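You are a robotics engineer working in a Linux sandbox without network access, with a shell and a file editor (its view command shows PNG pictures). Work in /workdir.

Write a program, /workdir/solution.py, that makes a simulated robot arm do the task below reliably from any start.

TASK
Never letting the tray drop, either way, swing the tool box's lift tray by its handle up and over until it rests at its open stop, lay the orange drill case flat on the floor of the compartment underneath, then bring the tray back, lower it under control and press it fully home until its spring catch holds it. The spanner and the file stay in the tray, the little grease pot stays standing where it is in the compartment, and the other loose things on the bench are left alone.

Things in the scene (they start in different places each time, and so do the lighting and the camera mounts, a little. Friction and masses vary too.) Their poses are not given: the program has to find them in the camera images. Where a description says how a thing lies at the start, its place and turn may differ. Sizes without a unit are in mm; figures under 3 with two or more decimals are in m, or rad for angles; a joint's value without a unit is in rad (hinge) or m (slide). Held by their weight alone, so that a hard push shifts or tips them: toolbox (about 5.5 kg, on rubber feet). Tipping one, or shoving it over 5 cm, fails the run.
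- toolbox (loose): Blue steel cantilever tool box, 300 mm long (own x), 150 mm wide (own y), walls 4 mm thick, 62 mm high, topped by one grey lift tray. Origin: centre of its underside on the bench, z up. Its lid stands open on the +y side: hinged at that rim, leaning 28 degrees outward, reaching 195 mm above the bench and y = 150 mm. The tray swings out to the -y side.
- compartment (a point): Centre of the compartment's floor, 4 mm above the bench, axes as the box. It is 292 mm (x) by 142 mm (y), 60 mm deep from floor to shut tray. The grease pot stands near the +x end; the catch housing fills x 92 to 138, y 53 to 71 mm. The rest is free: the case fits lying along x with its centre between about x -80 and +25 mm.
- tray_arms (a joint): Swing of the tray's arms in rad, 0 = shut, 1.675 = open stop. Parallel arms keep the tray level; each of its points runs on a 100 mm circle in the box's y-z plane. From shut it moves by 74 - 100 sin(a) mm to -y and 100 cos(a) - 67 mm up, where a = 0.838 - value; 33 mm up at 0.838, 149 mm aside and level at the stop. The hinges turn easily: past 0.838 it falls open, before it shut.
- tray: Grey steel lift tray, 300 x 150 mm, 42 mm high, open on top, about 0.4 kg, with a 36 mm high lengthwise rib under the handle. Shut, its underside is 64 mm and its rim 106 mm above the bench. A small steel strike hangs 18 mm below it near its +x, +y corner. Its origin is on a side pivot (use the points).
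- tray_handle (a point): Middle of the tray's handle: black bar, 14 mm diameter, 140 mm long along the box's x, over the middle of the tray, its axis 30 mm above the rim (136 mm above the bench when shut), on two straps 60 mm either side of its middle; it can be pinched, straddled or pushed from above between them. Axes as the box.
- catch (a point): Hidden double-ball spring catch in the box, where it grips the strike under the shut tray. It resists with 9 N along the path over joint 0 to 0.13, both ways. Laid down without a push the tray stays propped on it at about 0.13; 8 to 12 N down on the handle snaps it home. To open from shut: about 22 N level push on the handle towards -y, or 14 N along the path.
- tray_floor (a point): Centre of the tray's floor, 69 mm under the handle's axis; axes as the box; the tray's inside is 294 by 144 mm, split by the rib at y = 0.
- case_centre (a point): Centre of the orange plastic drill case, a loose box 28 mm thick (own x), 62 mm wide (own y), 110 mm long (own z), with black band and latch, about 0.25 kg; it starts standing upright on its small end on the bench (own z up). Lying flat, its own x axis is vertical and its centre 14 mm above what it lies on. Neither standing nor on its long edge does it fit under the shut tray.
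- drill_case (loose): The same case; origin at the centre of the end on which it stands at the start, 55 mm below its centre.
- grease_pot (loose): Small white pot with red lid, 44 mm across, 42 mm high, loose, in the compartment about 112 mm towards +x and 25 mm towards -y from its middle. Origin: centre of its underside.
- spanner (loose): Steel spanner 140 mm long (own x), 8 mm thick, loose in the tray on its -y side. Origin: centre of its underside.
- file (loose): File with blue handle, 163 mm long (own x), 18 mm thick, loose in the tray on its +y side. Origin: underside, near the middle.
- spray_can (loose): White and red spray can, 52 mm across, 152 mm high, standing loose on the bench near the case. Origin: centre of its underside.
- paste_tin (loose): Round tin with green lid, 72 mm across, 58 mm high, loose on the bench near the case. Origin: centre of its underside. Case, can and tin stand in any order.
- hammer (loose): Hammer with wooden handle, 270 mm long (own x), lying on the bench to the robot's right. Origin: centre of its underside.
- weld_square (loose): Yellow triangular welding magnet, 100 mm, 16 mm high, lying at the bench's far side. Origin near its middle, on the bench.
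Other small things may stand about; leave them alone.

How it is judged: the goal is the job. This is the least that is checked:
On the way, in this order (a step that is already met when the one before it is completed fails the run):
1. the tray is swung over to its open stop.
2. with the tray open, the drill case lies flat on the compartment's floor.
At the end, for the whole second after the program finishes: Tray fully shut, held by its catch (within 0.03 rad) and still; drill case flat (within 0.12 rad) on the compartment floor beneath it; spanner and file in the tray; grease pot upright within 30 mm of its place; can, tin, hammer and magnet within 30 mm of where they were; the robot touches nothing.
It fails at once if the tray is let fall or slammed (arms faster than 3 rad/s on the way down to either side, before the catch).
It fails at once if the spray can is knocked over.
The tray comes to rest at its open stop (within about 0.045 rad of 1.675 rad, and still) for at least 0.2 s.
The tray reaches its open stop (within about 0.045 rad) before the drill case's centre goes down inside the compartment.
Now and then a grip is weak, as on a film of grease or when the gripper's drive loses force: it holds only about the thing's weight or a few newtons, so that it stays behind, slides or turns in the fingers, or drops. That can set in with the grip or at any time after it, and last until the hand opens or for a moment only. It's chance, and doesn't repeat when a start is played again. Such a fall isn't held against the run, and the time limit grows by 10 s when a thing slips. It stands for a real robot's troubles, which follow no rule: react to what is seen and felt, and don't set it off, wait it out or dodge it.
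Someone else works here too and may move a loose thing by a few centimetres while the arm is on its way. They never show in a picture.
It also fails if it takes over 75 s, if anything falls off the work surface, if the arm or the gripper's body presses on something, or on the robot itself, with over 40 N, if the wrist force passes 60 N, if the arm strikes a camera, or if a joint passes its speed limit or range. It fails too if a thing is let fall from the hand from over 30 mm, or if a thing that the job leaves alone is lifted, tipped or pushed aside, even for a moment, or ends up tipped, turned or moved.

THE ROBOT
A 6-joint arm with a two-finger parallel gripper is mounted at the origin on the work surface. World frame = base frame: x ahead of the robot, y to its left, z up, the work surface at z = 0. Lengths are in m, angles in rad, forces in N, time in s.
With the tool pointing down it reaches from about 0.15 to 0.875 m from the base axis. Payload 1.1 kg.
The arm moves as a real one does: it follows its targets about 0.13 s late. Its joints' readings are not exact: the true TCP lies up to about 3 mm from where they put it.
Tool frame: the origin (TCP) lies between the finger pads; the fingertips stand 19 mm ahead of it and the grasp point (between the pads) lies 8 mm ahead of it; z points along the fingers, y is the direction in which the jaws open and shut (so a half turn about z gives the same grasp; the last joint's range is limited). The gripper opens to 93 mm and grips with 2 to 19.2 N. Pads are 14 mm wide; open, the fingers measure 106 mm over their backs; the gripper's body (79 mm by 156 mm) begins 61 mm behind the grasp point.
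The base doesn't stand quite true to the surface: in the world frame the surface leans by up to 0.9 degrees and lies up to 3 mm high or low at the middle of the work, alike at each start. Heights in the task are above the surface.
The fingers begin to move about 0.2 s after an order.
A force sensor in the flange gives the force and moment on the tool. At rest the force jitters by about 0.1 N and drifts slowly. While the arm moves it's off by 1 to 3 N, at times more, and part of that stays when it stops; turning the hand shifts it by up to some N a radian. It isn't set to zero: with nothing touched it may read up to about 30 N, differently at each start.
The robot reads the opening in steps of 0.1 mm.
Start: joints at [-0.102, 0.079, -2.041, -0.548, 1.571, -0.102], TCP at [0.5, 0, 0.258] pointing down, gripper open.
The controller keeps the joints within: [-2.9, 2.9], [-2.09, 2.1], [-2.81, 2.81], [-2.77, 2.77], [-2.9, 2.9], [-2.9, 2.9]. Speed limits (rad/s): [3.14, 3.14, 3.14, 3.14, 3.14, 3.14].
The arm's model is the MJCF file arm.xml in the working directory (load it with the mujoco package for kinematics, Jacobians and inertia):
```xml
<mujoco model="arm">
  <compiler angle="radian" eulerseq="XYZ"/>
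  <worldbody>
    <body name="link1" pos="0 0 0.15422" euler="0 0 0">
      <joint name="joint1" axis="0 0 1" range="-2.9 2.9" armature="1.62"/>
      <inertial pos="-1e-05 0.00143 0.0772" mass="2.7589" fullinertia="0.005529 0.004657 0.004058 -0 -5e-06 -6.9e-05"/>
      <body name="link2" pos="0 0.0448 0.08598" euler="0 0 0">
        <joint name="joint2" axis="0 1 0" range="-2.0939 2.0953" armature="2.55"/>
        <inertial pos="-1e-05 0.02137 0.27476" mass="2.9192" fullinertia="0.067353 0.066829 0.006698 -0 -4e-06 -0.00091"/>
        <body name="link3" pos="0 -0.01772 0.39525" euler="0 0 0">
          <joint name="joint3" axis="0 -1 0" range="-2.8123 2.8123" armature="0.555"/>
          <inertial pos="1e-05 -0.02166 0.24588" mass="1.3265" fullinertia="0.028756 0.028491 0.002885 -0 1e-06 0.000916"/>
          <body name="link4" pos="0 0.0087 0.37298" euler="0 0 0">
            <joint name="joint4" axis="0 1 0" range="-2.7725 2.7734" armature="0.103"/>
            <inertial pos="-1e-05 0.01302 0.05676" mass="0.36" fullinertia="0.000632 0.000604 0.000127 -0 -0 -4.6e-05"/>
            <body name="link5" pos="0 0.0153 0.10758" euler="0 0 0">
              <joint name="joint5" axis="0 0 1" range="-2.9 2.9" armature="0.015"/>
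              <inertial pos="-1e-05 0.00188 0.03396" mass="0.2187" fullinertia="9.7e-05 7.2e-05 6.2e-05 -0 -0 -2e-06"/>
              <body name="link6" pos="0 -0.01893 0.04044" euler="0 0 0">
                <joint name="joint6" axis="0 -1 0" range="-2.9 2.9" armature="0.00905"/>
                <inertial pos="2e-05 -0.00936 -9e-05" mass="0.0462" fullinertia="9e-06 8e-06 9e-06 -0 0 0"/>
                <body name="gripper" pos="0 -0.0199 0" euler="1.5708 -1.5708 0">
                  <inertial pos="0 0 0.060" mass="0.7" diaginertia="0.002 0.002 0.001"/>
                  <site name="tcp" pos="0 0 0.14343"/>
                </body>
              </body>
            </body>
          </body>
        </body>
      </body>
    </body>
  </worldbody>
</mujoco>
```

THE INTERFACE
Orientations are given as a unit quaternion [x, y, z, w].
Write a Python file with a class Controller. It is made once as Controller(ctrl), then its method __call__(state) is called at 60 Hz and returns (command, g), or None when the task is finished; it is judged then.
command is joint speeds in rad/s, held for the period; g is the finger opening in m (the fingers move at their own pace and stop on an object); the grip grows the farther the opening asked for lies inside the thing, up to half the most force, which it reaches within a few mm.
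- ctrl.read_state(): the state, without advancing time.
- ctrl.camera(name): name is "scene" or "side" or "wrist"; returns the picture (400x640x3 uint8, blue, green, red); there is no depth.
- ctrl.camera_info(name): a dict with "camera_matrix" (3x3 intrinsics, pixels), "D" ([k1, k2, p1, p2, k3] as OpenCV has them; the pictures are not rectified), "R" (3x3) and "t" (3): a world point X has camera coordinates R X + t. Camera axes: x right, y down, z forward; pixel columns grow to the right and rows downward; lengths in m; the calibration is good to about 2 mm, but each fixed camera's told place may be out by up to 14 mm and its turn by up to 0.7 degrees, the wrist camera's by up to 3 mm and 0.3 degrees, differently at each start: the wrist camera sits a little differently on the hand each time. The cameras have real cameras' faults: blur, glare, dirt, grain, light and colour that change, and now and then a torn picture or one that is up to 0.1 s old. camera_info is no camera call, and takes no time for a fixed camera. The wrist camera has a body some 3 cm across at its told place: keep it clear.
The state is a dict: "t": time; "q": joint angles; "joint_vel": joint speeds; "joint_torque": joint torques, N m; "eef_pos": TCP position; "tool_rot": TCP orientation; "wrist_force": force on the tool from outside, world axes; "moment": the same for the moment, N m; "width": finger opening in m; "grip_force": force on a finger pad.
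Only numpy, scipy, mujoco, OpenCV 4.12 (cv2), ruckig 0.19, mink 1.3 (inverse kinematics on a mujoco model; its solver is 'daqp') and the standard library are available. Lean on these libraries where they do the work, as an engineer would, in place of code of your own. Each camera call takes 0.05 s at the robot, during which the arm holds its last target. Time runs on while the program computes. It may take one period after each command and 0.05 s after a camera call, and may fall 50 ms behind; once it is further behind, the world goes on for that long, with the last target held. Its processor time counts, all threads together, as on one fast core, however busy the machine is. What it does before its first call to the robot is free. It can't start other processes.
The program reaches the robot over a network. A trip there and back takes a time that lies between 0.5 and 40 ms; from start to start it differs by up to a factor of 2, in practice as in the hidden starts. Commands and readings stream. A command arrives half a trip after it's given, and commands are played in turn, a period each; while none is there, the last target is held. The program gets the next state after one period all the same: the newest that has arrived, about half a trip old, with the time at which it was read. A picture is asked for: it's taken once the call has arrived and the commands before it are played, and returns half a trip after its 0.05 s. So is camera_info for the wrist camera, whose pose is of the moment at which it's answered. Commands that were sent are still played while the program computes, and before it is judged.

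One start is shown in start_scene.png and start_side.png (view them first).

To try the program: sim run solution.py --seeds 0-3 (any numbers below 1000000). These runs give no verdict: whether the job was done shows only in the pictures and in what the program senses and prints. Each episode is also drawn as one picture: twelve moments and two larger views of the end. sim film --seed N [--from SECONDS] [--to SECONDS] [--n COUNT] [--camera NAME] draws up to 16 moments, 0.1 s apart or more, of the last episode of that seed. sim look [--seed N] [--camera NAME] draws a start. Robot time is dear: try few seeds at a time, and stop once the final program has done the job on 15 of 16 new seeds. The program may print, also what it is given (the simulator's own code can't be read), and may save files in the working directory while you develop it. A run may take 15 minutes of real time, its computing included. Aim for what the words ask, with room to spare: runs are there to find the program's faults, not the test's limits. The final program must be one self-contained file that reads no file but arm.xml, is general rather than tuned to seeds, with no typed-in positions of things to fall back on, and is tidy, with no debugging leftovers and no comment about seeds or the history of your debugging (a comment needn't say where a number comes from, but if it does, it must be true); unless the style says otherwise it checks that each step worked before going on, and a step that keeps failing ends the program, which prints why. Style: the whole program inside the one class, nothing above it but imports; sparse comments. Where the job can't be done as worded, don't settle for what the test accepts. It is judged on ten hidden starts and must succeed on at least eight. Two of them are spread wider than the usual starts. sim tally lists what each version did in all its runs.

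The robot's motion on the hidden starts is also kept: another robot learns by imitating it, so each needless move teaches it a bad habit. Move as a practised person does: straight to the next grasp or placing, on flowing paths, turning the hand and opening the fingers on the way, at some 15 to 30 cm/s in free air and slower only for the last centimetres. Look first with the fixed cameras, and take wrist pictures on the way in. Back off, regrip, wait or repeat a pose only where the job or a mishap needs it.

View /workdir/start_scene.png

View /workdir/start_side.png

```bash
cd /workdir; ls -la; cat arm.xml; sim --help; sim run --help; sim film --help; sim look --help; nproc; python -V
```

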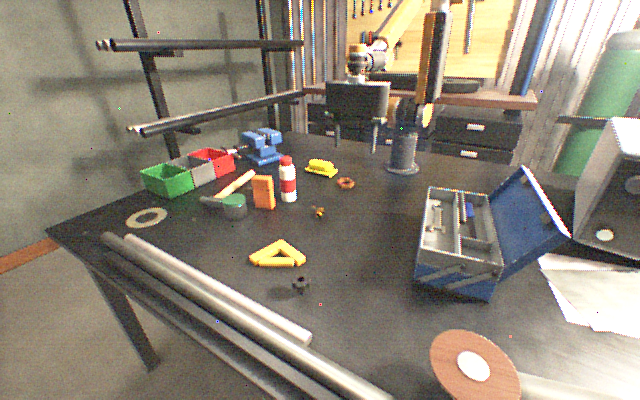

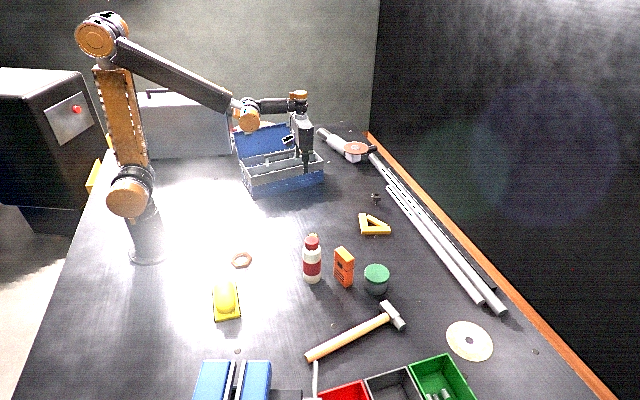

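```text
total 988
drwxr-xr-x  3 agent agent   4096 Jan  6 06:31 .
drwxr-xr-x 23 root  root    4096 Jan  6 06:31 ..
-rw-r--r--  1 agent agent   2072 Jan  1  1970 arm.xml
drwxr-xr-x  2 agent agent   4096 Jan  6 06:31 pics
-rw-r--r--  1 agent agent 488206 Jan  1  1970 start_scene.png
-rw-r--r--  1 agent agent 501295 Jan  1  1970 start_side.png
<mujoco model="arm">
  <compiler angle="radian" eulerseq="XYZ"/>
  <worldbody>
    <body name="link1" pos="0 0 0.15422" euler="0 0 0">
      <joint name="joint1" axis="0 0 1" range="-2.9 2.9" armature="1.62"/>
      <inertial pos="-1e-05 0.00143 0.0772" mass="2.7589" fullinertia="0.005529 0.004657 0.004058 -0 -5e-06 -6.9e-05"/>
      <body name="link2" pos="0 0.0448 0.08598" euler="0 0 0">
        <joint name="joint2" axis="0 1 0" range="-2.0939 2.0953" armature="2.55"/>
        <inertial pos="-1e-05 0.02137 0.27476" mass="2.9192" fullinertia="0.067353 0.066829 0.006698 -0 -4e-06 -0.00091"/>
        <body name="link3" pos="0 -0.01772 0.39525" euler="0 0 0">
          <joint name="joint3" axis="0 -1 0" range="-2.8123 2.8123" armature="0.555"/>
          <inertial pos="1e-05 -0.02166 0.24588" mass="1.3265" fullinertia="0.028756 0.028491 0.002885 -0 1e-06 0.000916"/>
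          <body name="link4" pos="0 0.0087 0.37298" euler="0 0 0">
            <joint name="joint4" axis="0 1 0" range="-2.7725 2.7734" armature="0.103"/>
            <inertial pos="-1e-05 0.01302 0.05676" mass="0.36" fullinertia="0.000632 0.000604 0.000127 -0 -0 -4.6e-05"/>
            <body name="link5" pos="0 0.0153 0.10758" euler="0 0 0">
              <joint name="joint5" axis="0 0 1" range="-2.9 2.9" armature="0.015"/>
              <inertial pos="-1e-05 0.00188 0.03396" mass="0.2187" fullinertia="9.7e-05 7.2e-05 6.2e-05 -0 -0 -2e-06"/>
              <body name="link6" pos="0 -0.01893 0.04044" euler="0 0 0">
                <joint name="joint6" axis="0 -1 0" range="-2.9 2.9" armature="0.00905"/>
                <inertial pos="2e-05 -0.00936 -9e-05" mass="0.0462" fullinertia="9e-06 8e-06 9e-06 -0 0 0"/>
                <body name="gripper" pos="0 -0.0199 0" euler="1.5708 -1.5708 0">
                  <inertial pos="0 0 0.060" mass="0.7" diaginertia="0.002 0.002 0.001"/>
                  <site name="tcp" pos="0 0 0.14343"/>
                </body>
              </body>
            </body>
          </body>
        </body>
      </body>
    </body>
  </worldbody>
</mujoco>usage: sim [-h] {run,look,film,tally} ...

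positional arguments:
  {run,look,film,tally}

options:
  -h, --help            show this help message and exit
usage: sim run [-h] [--seeds SEEDS] [--film] program

positional arguments:
  program

options:
  -h, --help     show this help message and exit
  --seeds SEEDS
  --film
usage: sim film [-h] [--seed SEED] [--from START] [--to STOP] [--n N]
                [--camera CAMERA]

options:
  -h, --help       show this help message and exit
  --seed SEED
  --from START
  --to STOP
  --n N
  --camera CAMERA
usage: sim look [-h] [--seed SEED] [--camera CAMERA]

options:
  -h, --help       show this help message and exit
  --seed SEED
  --camera CAMERA
4
Python 3.13.15
```

```bash
cd /workdir; mkdir -p dev data; cat > dev/probe.py <<'E'
import numpy as np, cv2, pickle, time, os
class Controller:
    def __init__(s, ctrl):
        s.c=ctrl
    def __call__(s, st):
        d={'st':st}
        for n in ('scene','side','wrist'):
            d[n]=(s.c.camera(n), s.c.camera_info(n))
        k=len(os.listdir('data'))
        pickle.dump(d,open(f'data/p{k:03d}.pkl','wb'))
        print(k,st); 
        for n in ('scene','side','wrist'): print(n,d[n][1])
        return None
E
time sim run dev/probe.py --seeds 0-1; ls pics data; sim look --seed 2; sim tally
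```

```text
seed 0: ran (1.5 s)
  peaks (forces smoothed over 0.04 s; joint_speed as a share of its limit): {'wrist_N': 0.05, 'joint_speed': 0.0}
  printed:
    0 {'t': 0.0, 'q': array([-0.10232751,  0.07884693, -2.04164385, -0.54762694,  1.57079403,
           -0.1023565 ]), 'joint_vel': array([ 7.89174744e-04, -3.66657273e-03, -1.06613671e-03, -2.38069329e-06,
           -7.52652424e-04, -1.03359595e-04]), 'joint_torque': array([ 1.03209505e-01, -1.25625609e+01,  8.41917635e+00, -1.65031549e+00,
            4.94125439e-03,  1.83830943e-03]), 'eef_pos': array([4.99427951e-01, 6.38349768e-05, 2.56801671e-01]), 'tool_rot': array([ 9.99999466e-01,  1.44965382e-05, -1.02846847e-03, -1.04468438e-04]), 'wrist_force': array([  3.47395022,   6.41692385, -10.73176096]), 'moment': array([ 0.11758706, -0.09288859, -0.01591818]), 'grip_force': 0.0, 'width': 0.093112}
    scene {'camera_matrix': array([[275.22222222,   0.        , 319.5       ],
           [  0.        , 275.22222222, 199.5       ],
           [  0.        ,   0.        ,   1.        ]]), 'D': array([-0.0033,  0.0014,  0.    ,  0.    ,  0.    ]), 'R': array([[-5.09534145e-01,  8.60450098e-01,  7.64567885e-04],
           [ 4.12236722e-01,  2.44894654e-01, -8.77546292e-01],
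           [-7.55272031e-01, -4.46824616e-01, -4.79491316e-01]]), 't': array([ 0.35787714, -0.11435349,  1.20595164])}
    side {'camera_matrix': array([[359.5       ,   0.        , 327.53888889],
           [  0.        , 359.11111111, 200.        ],
           [  0.        ,   0.        ,   1.        ]]), 'D': array([-5.457e-02,  6.415e-02,  2.800e-04, -1.000e-05, -2.073e-02]), 'R': array([[ 0.94887488, -0.31563262, -0.00353835],
           [-0.19213902, -0.56865428, -0.7998218 ],
           [ 0.25043775,  0.75961066, -0.6002271 ]]), 't': array([-0.55233254,  0.13441455,  1.17222019])}
    wrist {'camera_matrix': array([[389.89,   0.  , 322.25],
           [  0.  , 389.47, 198.93],
           [  0.  ,   0.  ,   1.  ]]), 'D': array([-5.504e-02,  6.295e-02, -9.800e-04,  9.000e-05, -2.065e-02]), 'R': array([[-5.21399166e-04, -9.99999227e-01, -1.12905934e-03],
           [-9.61560554e-01,  1.91325332e-04,  2.74592908e-01],
           [-2.74592480e-01,  1.22883144e-03, -9.61559910e-01]]), 't': array([-0.01898182,  0.44467137,  0.52181643])}
seed 1: ran (1.49 s)
  peaks (forces smoothed over 0.04 s; joint_speed as a share of its limit): {'wrist_N': 0.05, 'joint_speed': 0.0}
  printed:
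    1 {'t': 0.0, 'q': array([-0.10230121,  0.07887104, -2.04168053, -0.54765312,  1.57080146,
           -0.10228693]), 'joint_vel': array([-0.00018745, -0.00297812, -0.00085784,  0.00052662,  0.001965  ,
            0.00112892]), 'joint_torque': array([ 1.04141858e-01, -1.25681988e+01,  8.42130430e+00, -1.64967699e+00,
            9.69232020e-03,  4.12232045e-03]), 'eef_pos': array([4.99419468e-01, 7.92028606e-05, 2.56776480e-01]), 'tool_rot': array([ 9.99999448e-01, -7.14138267e-06, -1.04530571e-03, -1.09881510e-04]), 'wrist_force': array([ 0.88375238, -6.30282325, -2.7723315 ]), 'moment': array([-0.00487586,  0.04936231, -0.09057368]), 'grip_force': 0.0, 'width': 0.093112}
    scene {'camera_matrix': array([[275.22222222,   0.        , 319.5       ],
           [  0.        , 275.22222222, 199.5       ],
           [  0.        ,   0.        ,   1.        ]]), 'D': array([-0.0033,  0.0014,  0.    ,  0.    ,  0.    ]), 'R': array([[-0.54924846,  0.83511727, -0.03008787],
           [ 0.43544316,  0.25528489, -0.86326061],
           [-0.71324286, -0.48724612, -0.50386093]]), 't': array([ 0.39824898, -0.15738382,  1.17877252])}
    side {'camera_matrix': array([[359.5       ,   0.        , 327.53888889],
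           [  0.        , 359.11111111, 200.        ],
           [  0.        ,   0.        ,   1.        ]]), 'D': array([-5.457e-02,  6.415e-02,  2.800e-04, -1.000e-05, -2.073e-02]), 'R': array([[ 0.95939323, -0.2820078 ,  0.00601948],
           [-0.16322998, -0.57246115, -0.80351988],
           [ 0.23004479,  0.76990898, -0.59524748]]), 't': array([-0.54653873,  0.12461913,  1.18060963])}
    wrist {'camera_matrix': array([[389.89,   0.  , 322.25],
           [  0.  , 389.47, 198.93],
           [  0.  ,   0.  ,   1.  ]]), 'D': array([-5.504e-02,  6.295e-02, -9.800e-04,  9.000e-05, -2.065e-02]), 'R': array([[-5.21058179e-04, -9.99999227e-01, -1.12896653e-03],
           [-9.61560331e-01,  1.91021943e-04,  2.74593686e-01],
           [-2.74593258e-01,  1.22864871e-03, -9.61559688e-01]]), 't': array([-0.01898038,  0.44467171,  0.52181457])}
2 run
data:
p000.pkl
p001.pkl

pics:
picture: /workdir/pics/look_1.png
version 1, dev/probe.py: 2 runs, on seeds 0-1; peak wrist force 0 N, highest fall 0 mm, largest shift of a thing to be left alone 0 mm
The program as it stands hasn't run.

real	0m8.165s
user	0m0.041s
sys	0m0.004s
```

```bash
cd /workdir; cat > dev/show.py <<'E'
import pickle,sys,cv2,numpy as np
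rows=[]
for k in sys.argv[1:]:
    d=pickle.load(open(f'data/p{int(k):03d}.pkl','rb'))
    rows.append(np.hstack([d[n][0] for n in ('scene','side','wrist')]))
cv2.imwrite('v.png',np.vstack(rows))
E
python dev/show.py 0 1
```

View /workdir/v.png

View /workdir/pics/look_1.png

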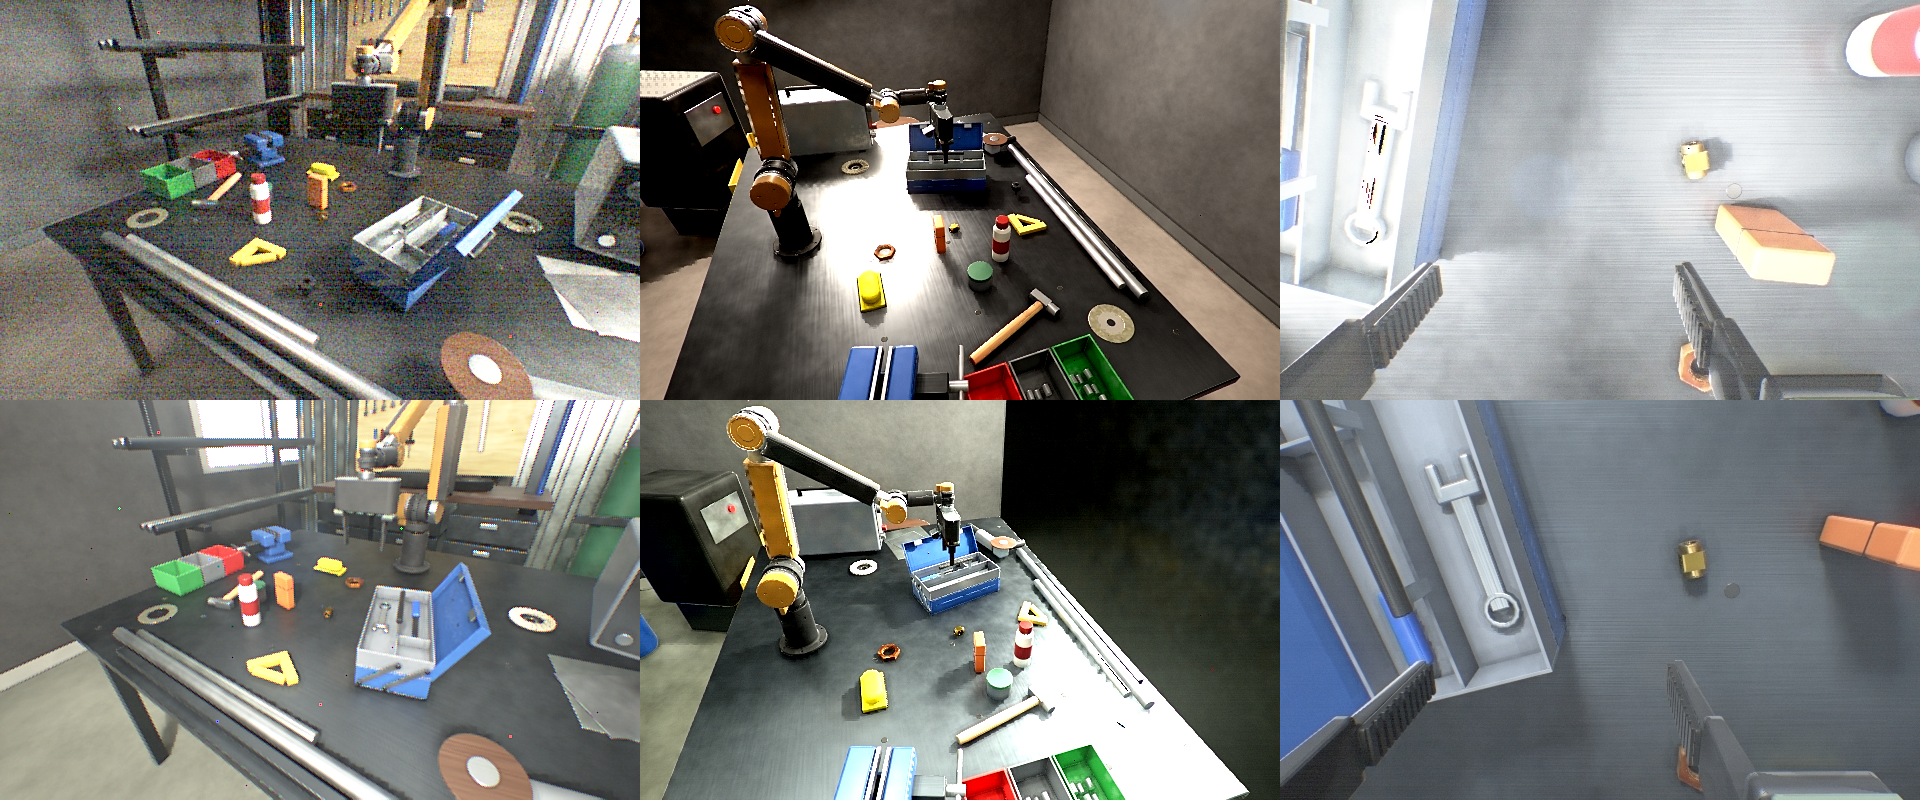

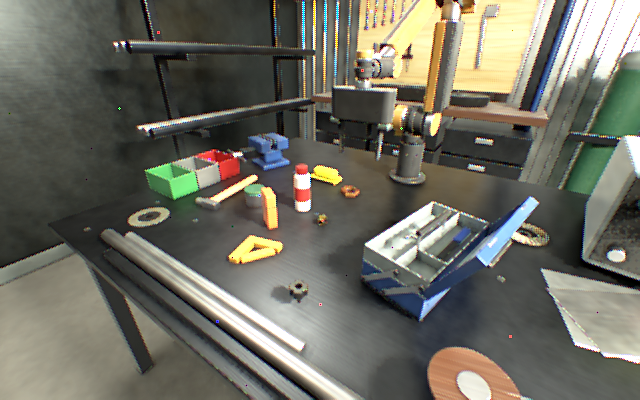

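```bash
cd /workdir; sed -i '/print(/d' dev/probe.py; sed -i '/for n in (.scene.,.side.,.wrist.): print/d' dev/probe.py; cat dev/probe.py; for s in $(seq 2 15); do sim run dev/probe.py --seeds $s | head -1; done; ls data pics
cat > dev/top.py <<'E'
import pickle,sys,cv2,numpy as np
ims=[]
for k in range(16):
    d=pickle.load(open(f'data/p{k:03d}.pkl','rb'))
    ims.append(cv2.resize(d['side'][0][90:340,190:480],None,fx=1.7,fy=1.7,interpolation=cv2.INTER_CUBIC))
cv2.imwrite('v.png',np.vstack([np.hstack(ims[i:i+4]) for i in range(0,16,4)]))
ims=[]
for k in range(16):
    d=pickle.load(open(f'data/p{k:03d}.pkl','rb'))
    ims.append(cv2.resize(d['scene'][0][120:340,170:600],None,fx=1.15,fy=1.15,interpolation=cv2.INTER_CUBIC))
cv2.imwrite('v2.png',np.vstack([np.hstack(ims[i:i+4]) for i in range(0,16,4)]))
ims=[]
for k in range(16):
    d=pickle.load(open(f'data/p{k:03d}.pkl','rb'))
    ims.append(cv2.resize(d['wrist'][0],None,fx=.75,fy=.75,interpolation=cv2.INTER_AREA))
cv2.imwrite('v3.png',np.vstack([np.hstack(ims[i:i+4]) for i in range(0,16,4)]))
E
python dev/top.py
```

View /workdir/v.png

View /workdir/v2.png

View /workdir/v3.png

```text
import numpy as np, cv2, pickle, time, os
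class Controller:
    def __init__(s, ctrl):
        s.c=ctrl
    def __call__(s, st):
        d={'st':st}
        for n in ('scene','side','wrist'):
            d[n]=(s.c.camera(n), s.c.camera_info(n))
        k=len(os.listdir('data'))
        pickle.dump(d,open(f'data/p{k:03d}.pkl','wb'))
        return None
seed 2: ran (1.49 s)
seed 3: ran (1.5 s)
seed 4: ran (1.51 s)
seed 5: ran (1.5 s)
seed 6: ran (1.49 s)
seed 7: ran (1.49 s)
seed 8: ran (1.5 s)
seed 9: ran (1.49 s)
seed 10: ran (1.49 s)
seed 11: ran (1.51 s)
seed 12: ran (1.5 s)
seed 13: ran (1.49 s)
seed 14: ran (1.49 s)
seed 15: ran (1.5 s)
data:
p000.pkl
p001.pkl
p002.pkl
p003.pkl
p004.pkl
p005.pkl
p006.pkl
p007.pkl
p008.pkl
p009.pkl
p010.pkl
p011.pkl
p012.pkl
p013.pkl
p014.pkl
p015.pkl

pics:
look_1.png
```

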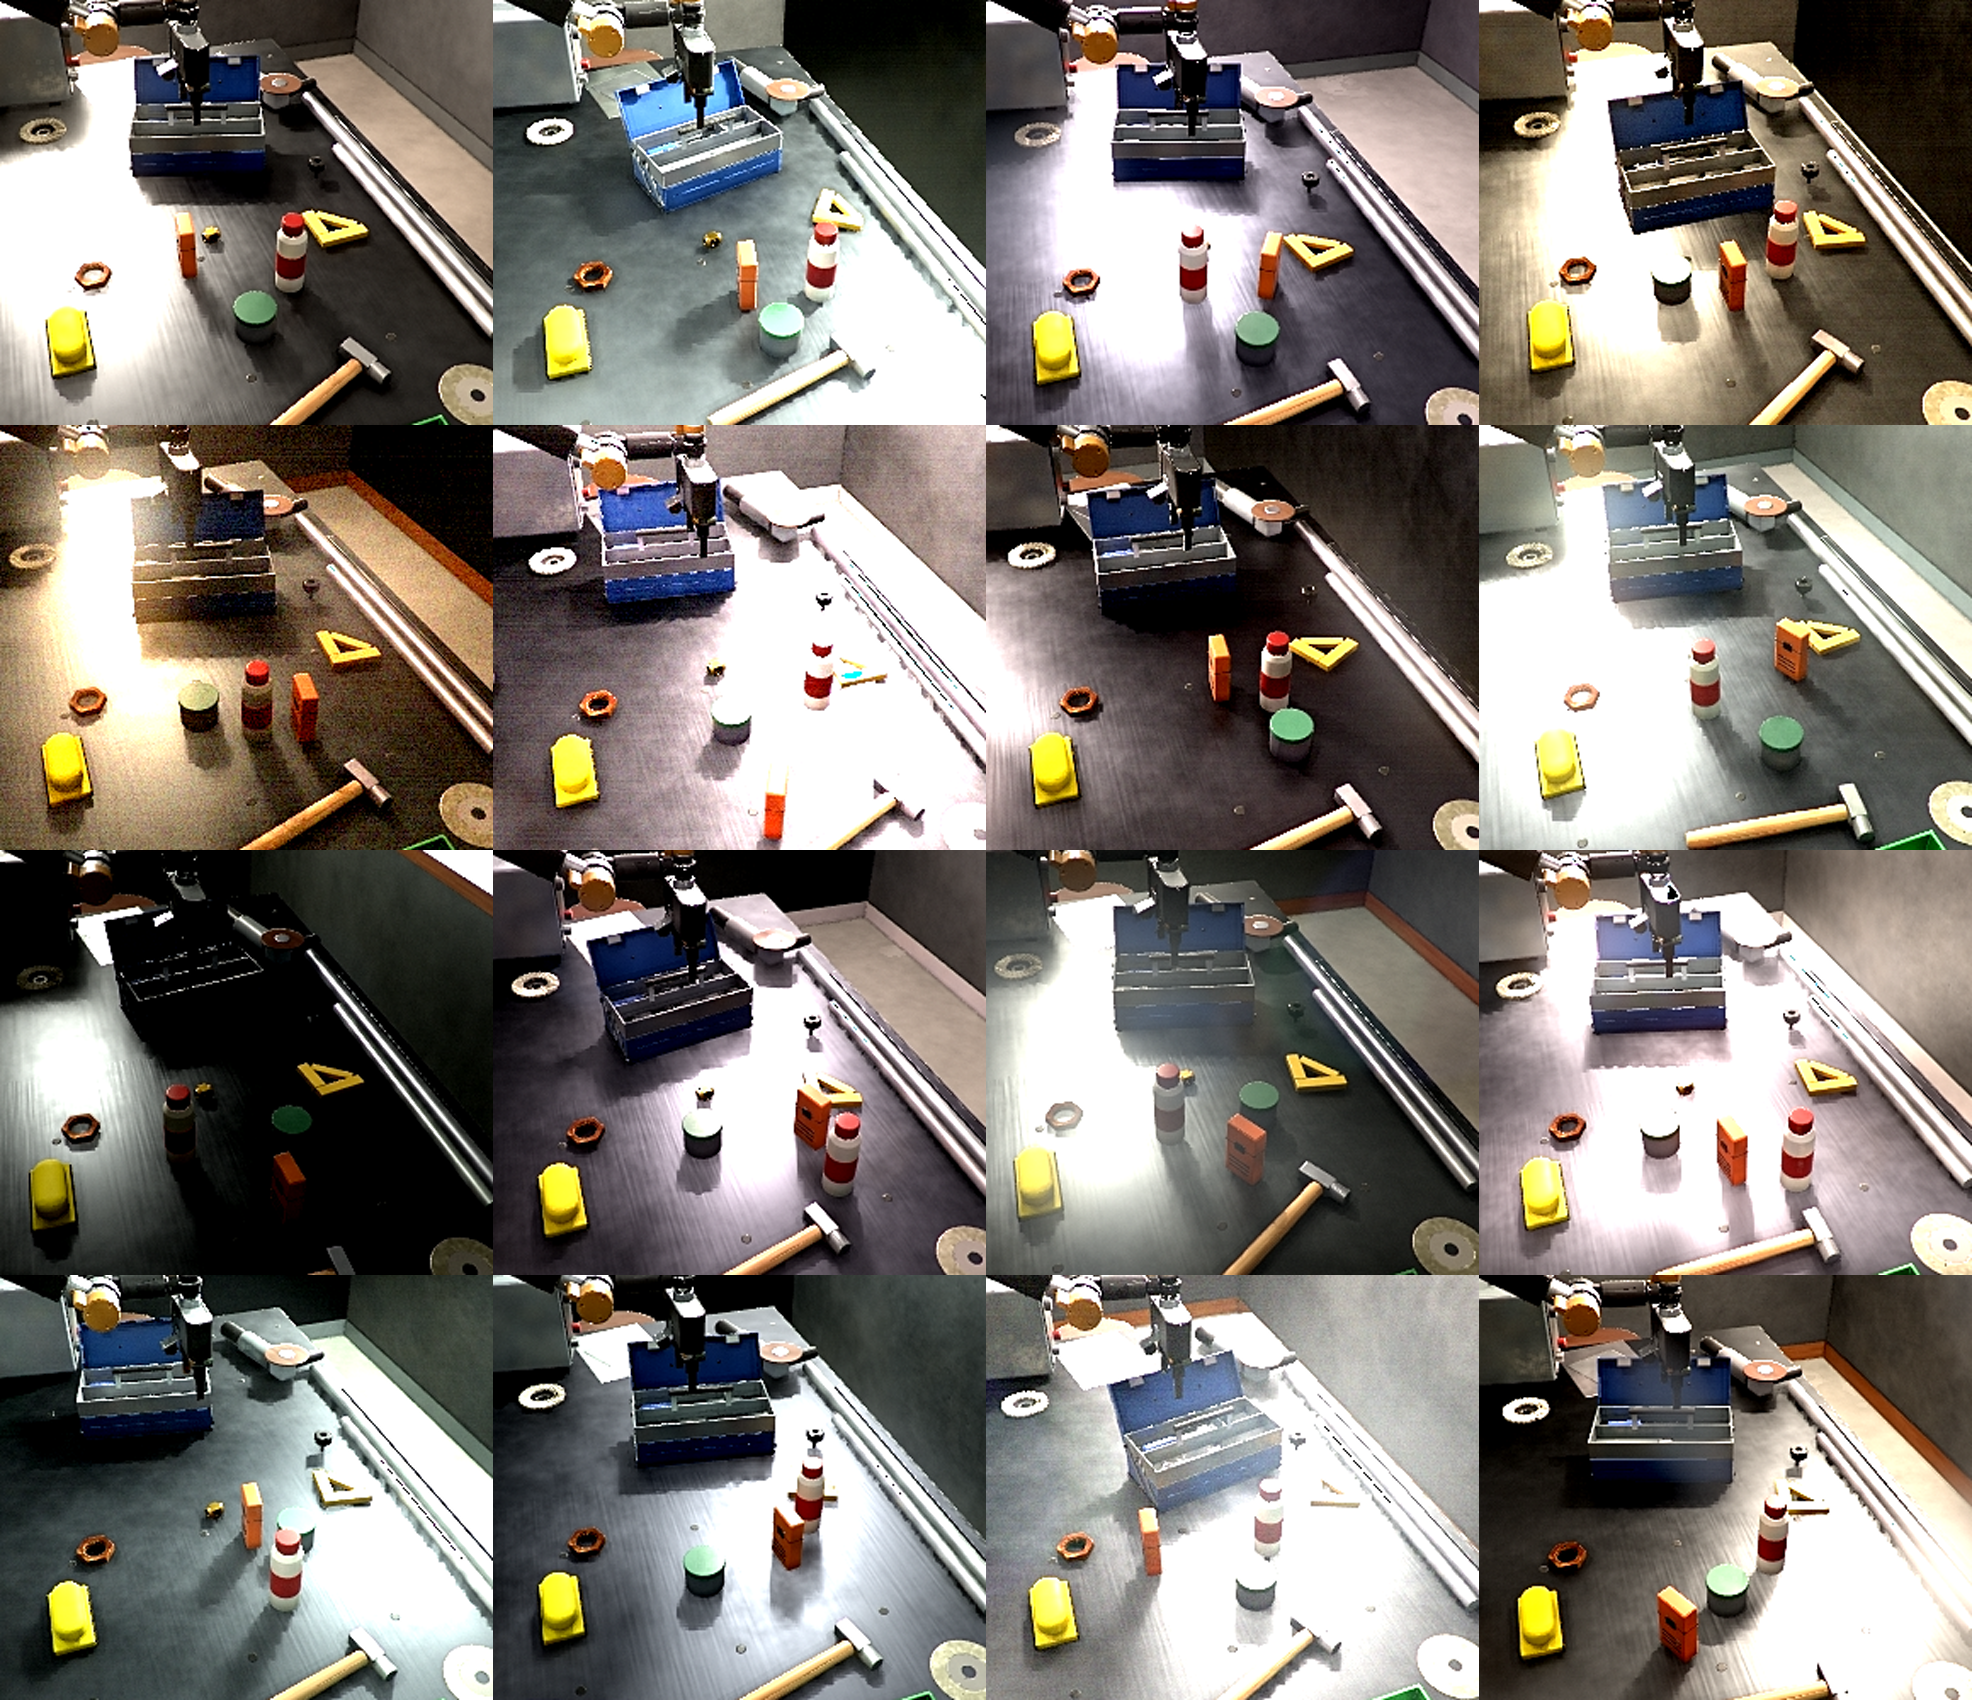

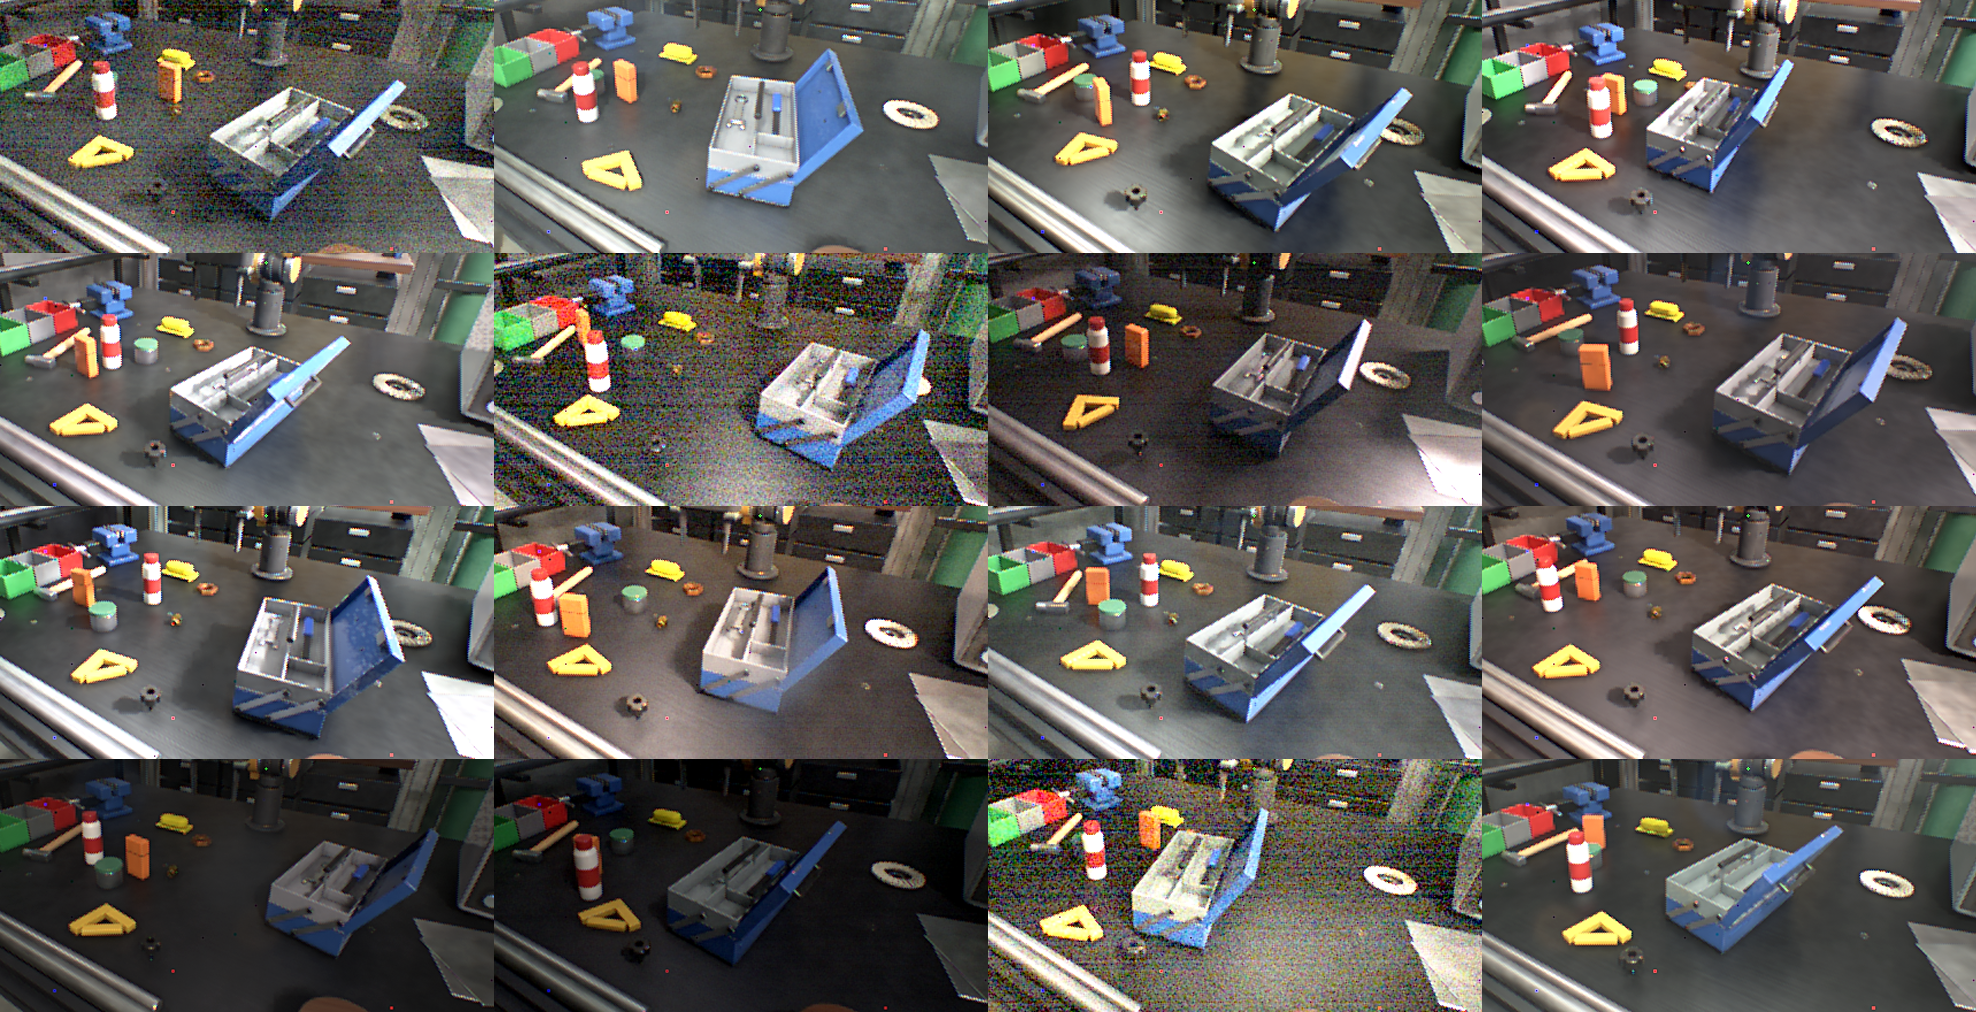

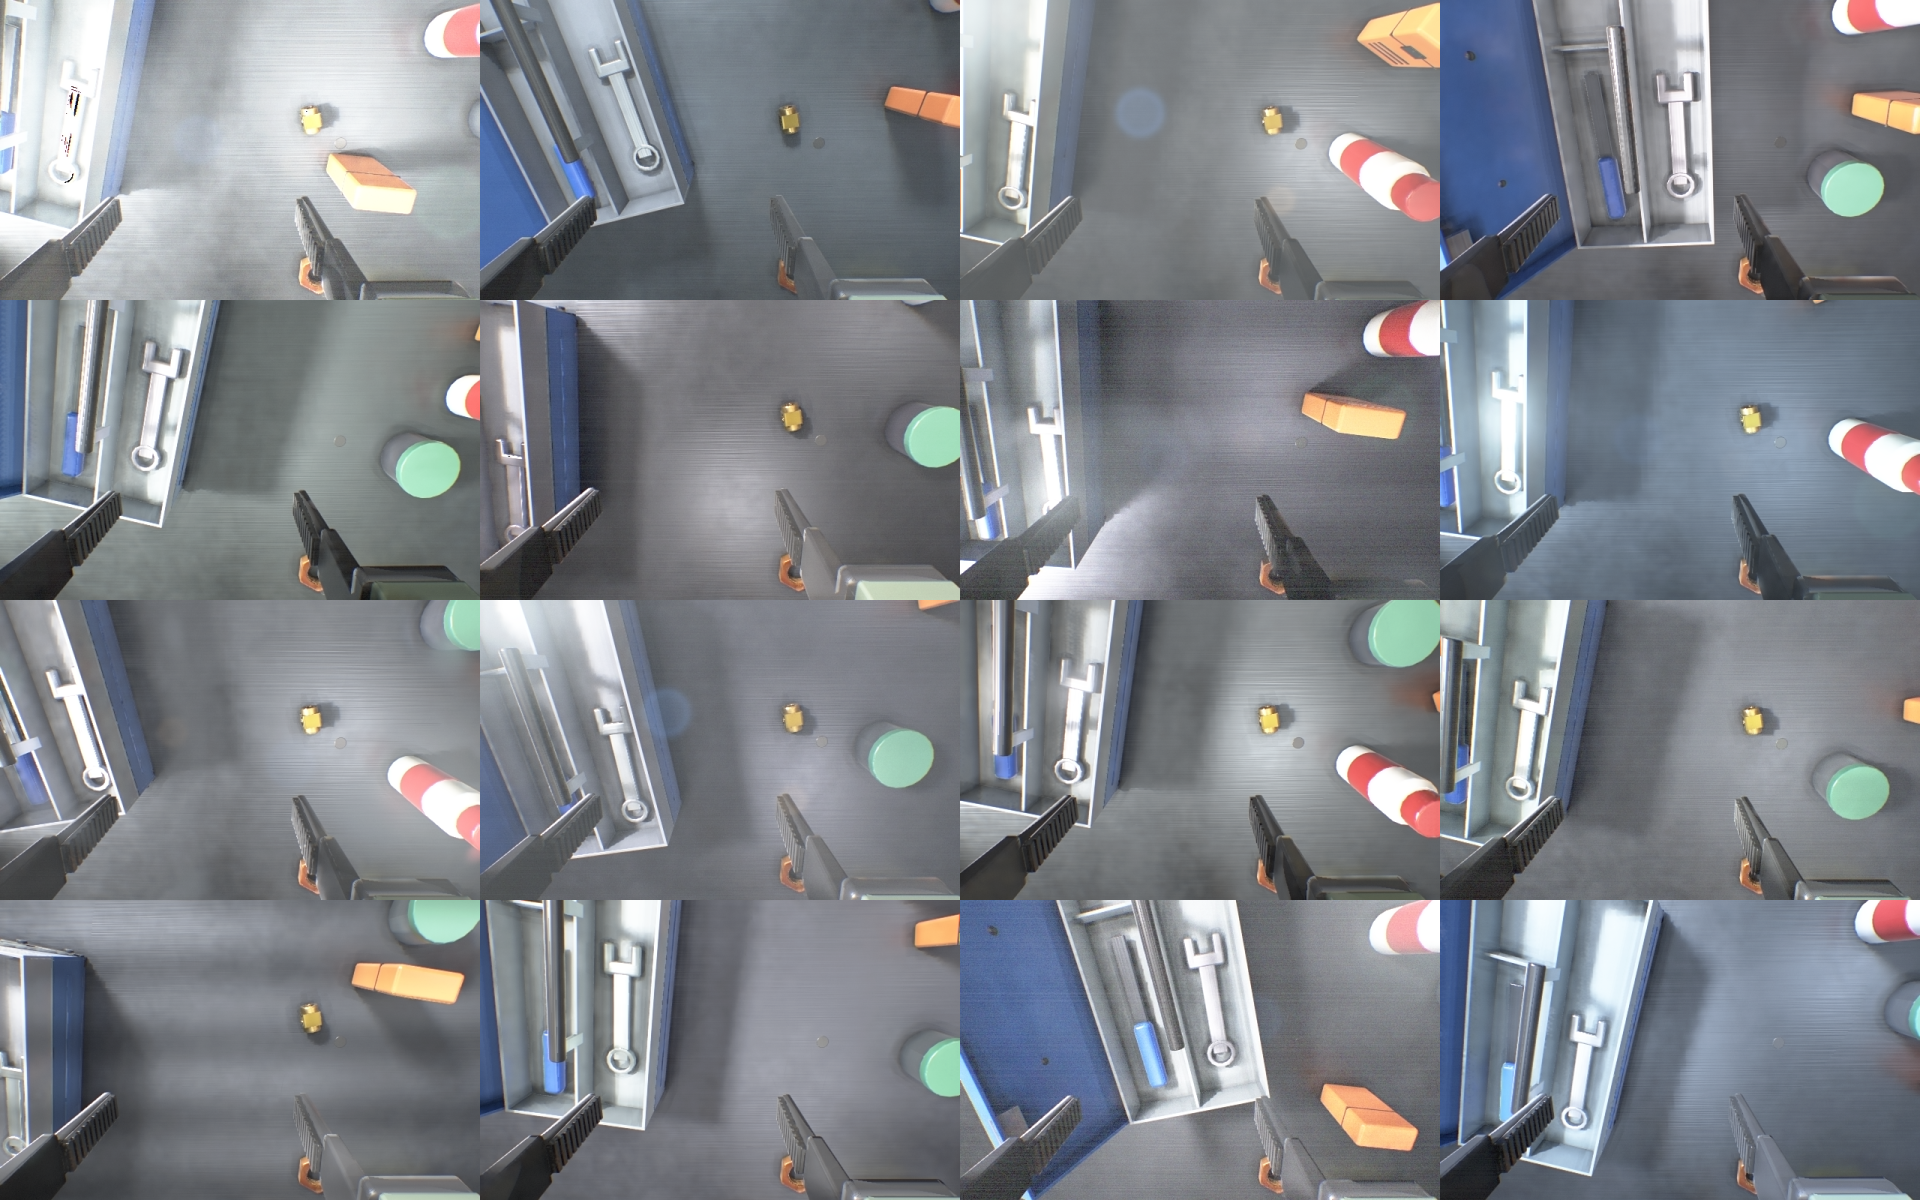

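```bash
cd /workdir; cat > dev/z.py <<'E'
import pickle,sys,cv2,numpy as np
L=lambda k,n:pickle.load(open(f'data/p{k:03d}.pkl','rb'))[n][0]
R=lambda im,f:cv2.resize(im,None,fx=f,fy=f,interpolation=cv2.INTER_CUBIC)
a=np.hstack([R(L(1,'scene')[10:200,290:480],5),R(L(1,'side')[50:240,210:400],5)])
b=np.hstack([R(L(1,'scene')[140:330,330:520],5),R(L(10,'scene')[140:330,330:520],5)])
cv2.imwrite('v.png',np.vstack([a,b]))
E
python dev/z.py; sim look --seed 1 --camera foo
```

View /workdir/v.png

```text
refused: cameras: scene, side, wrist
```

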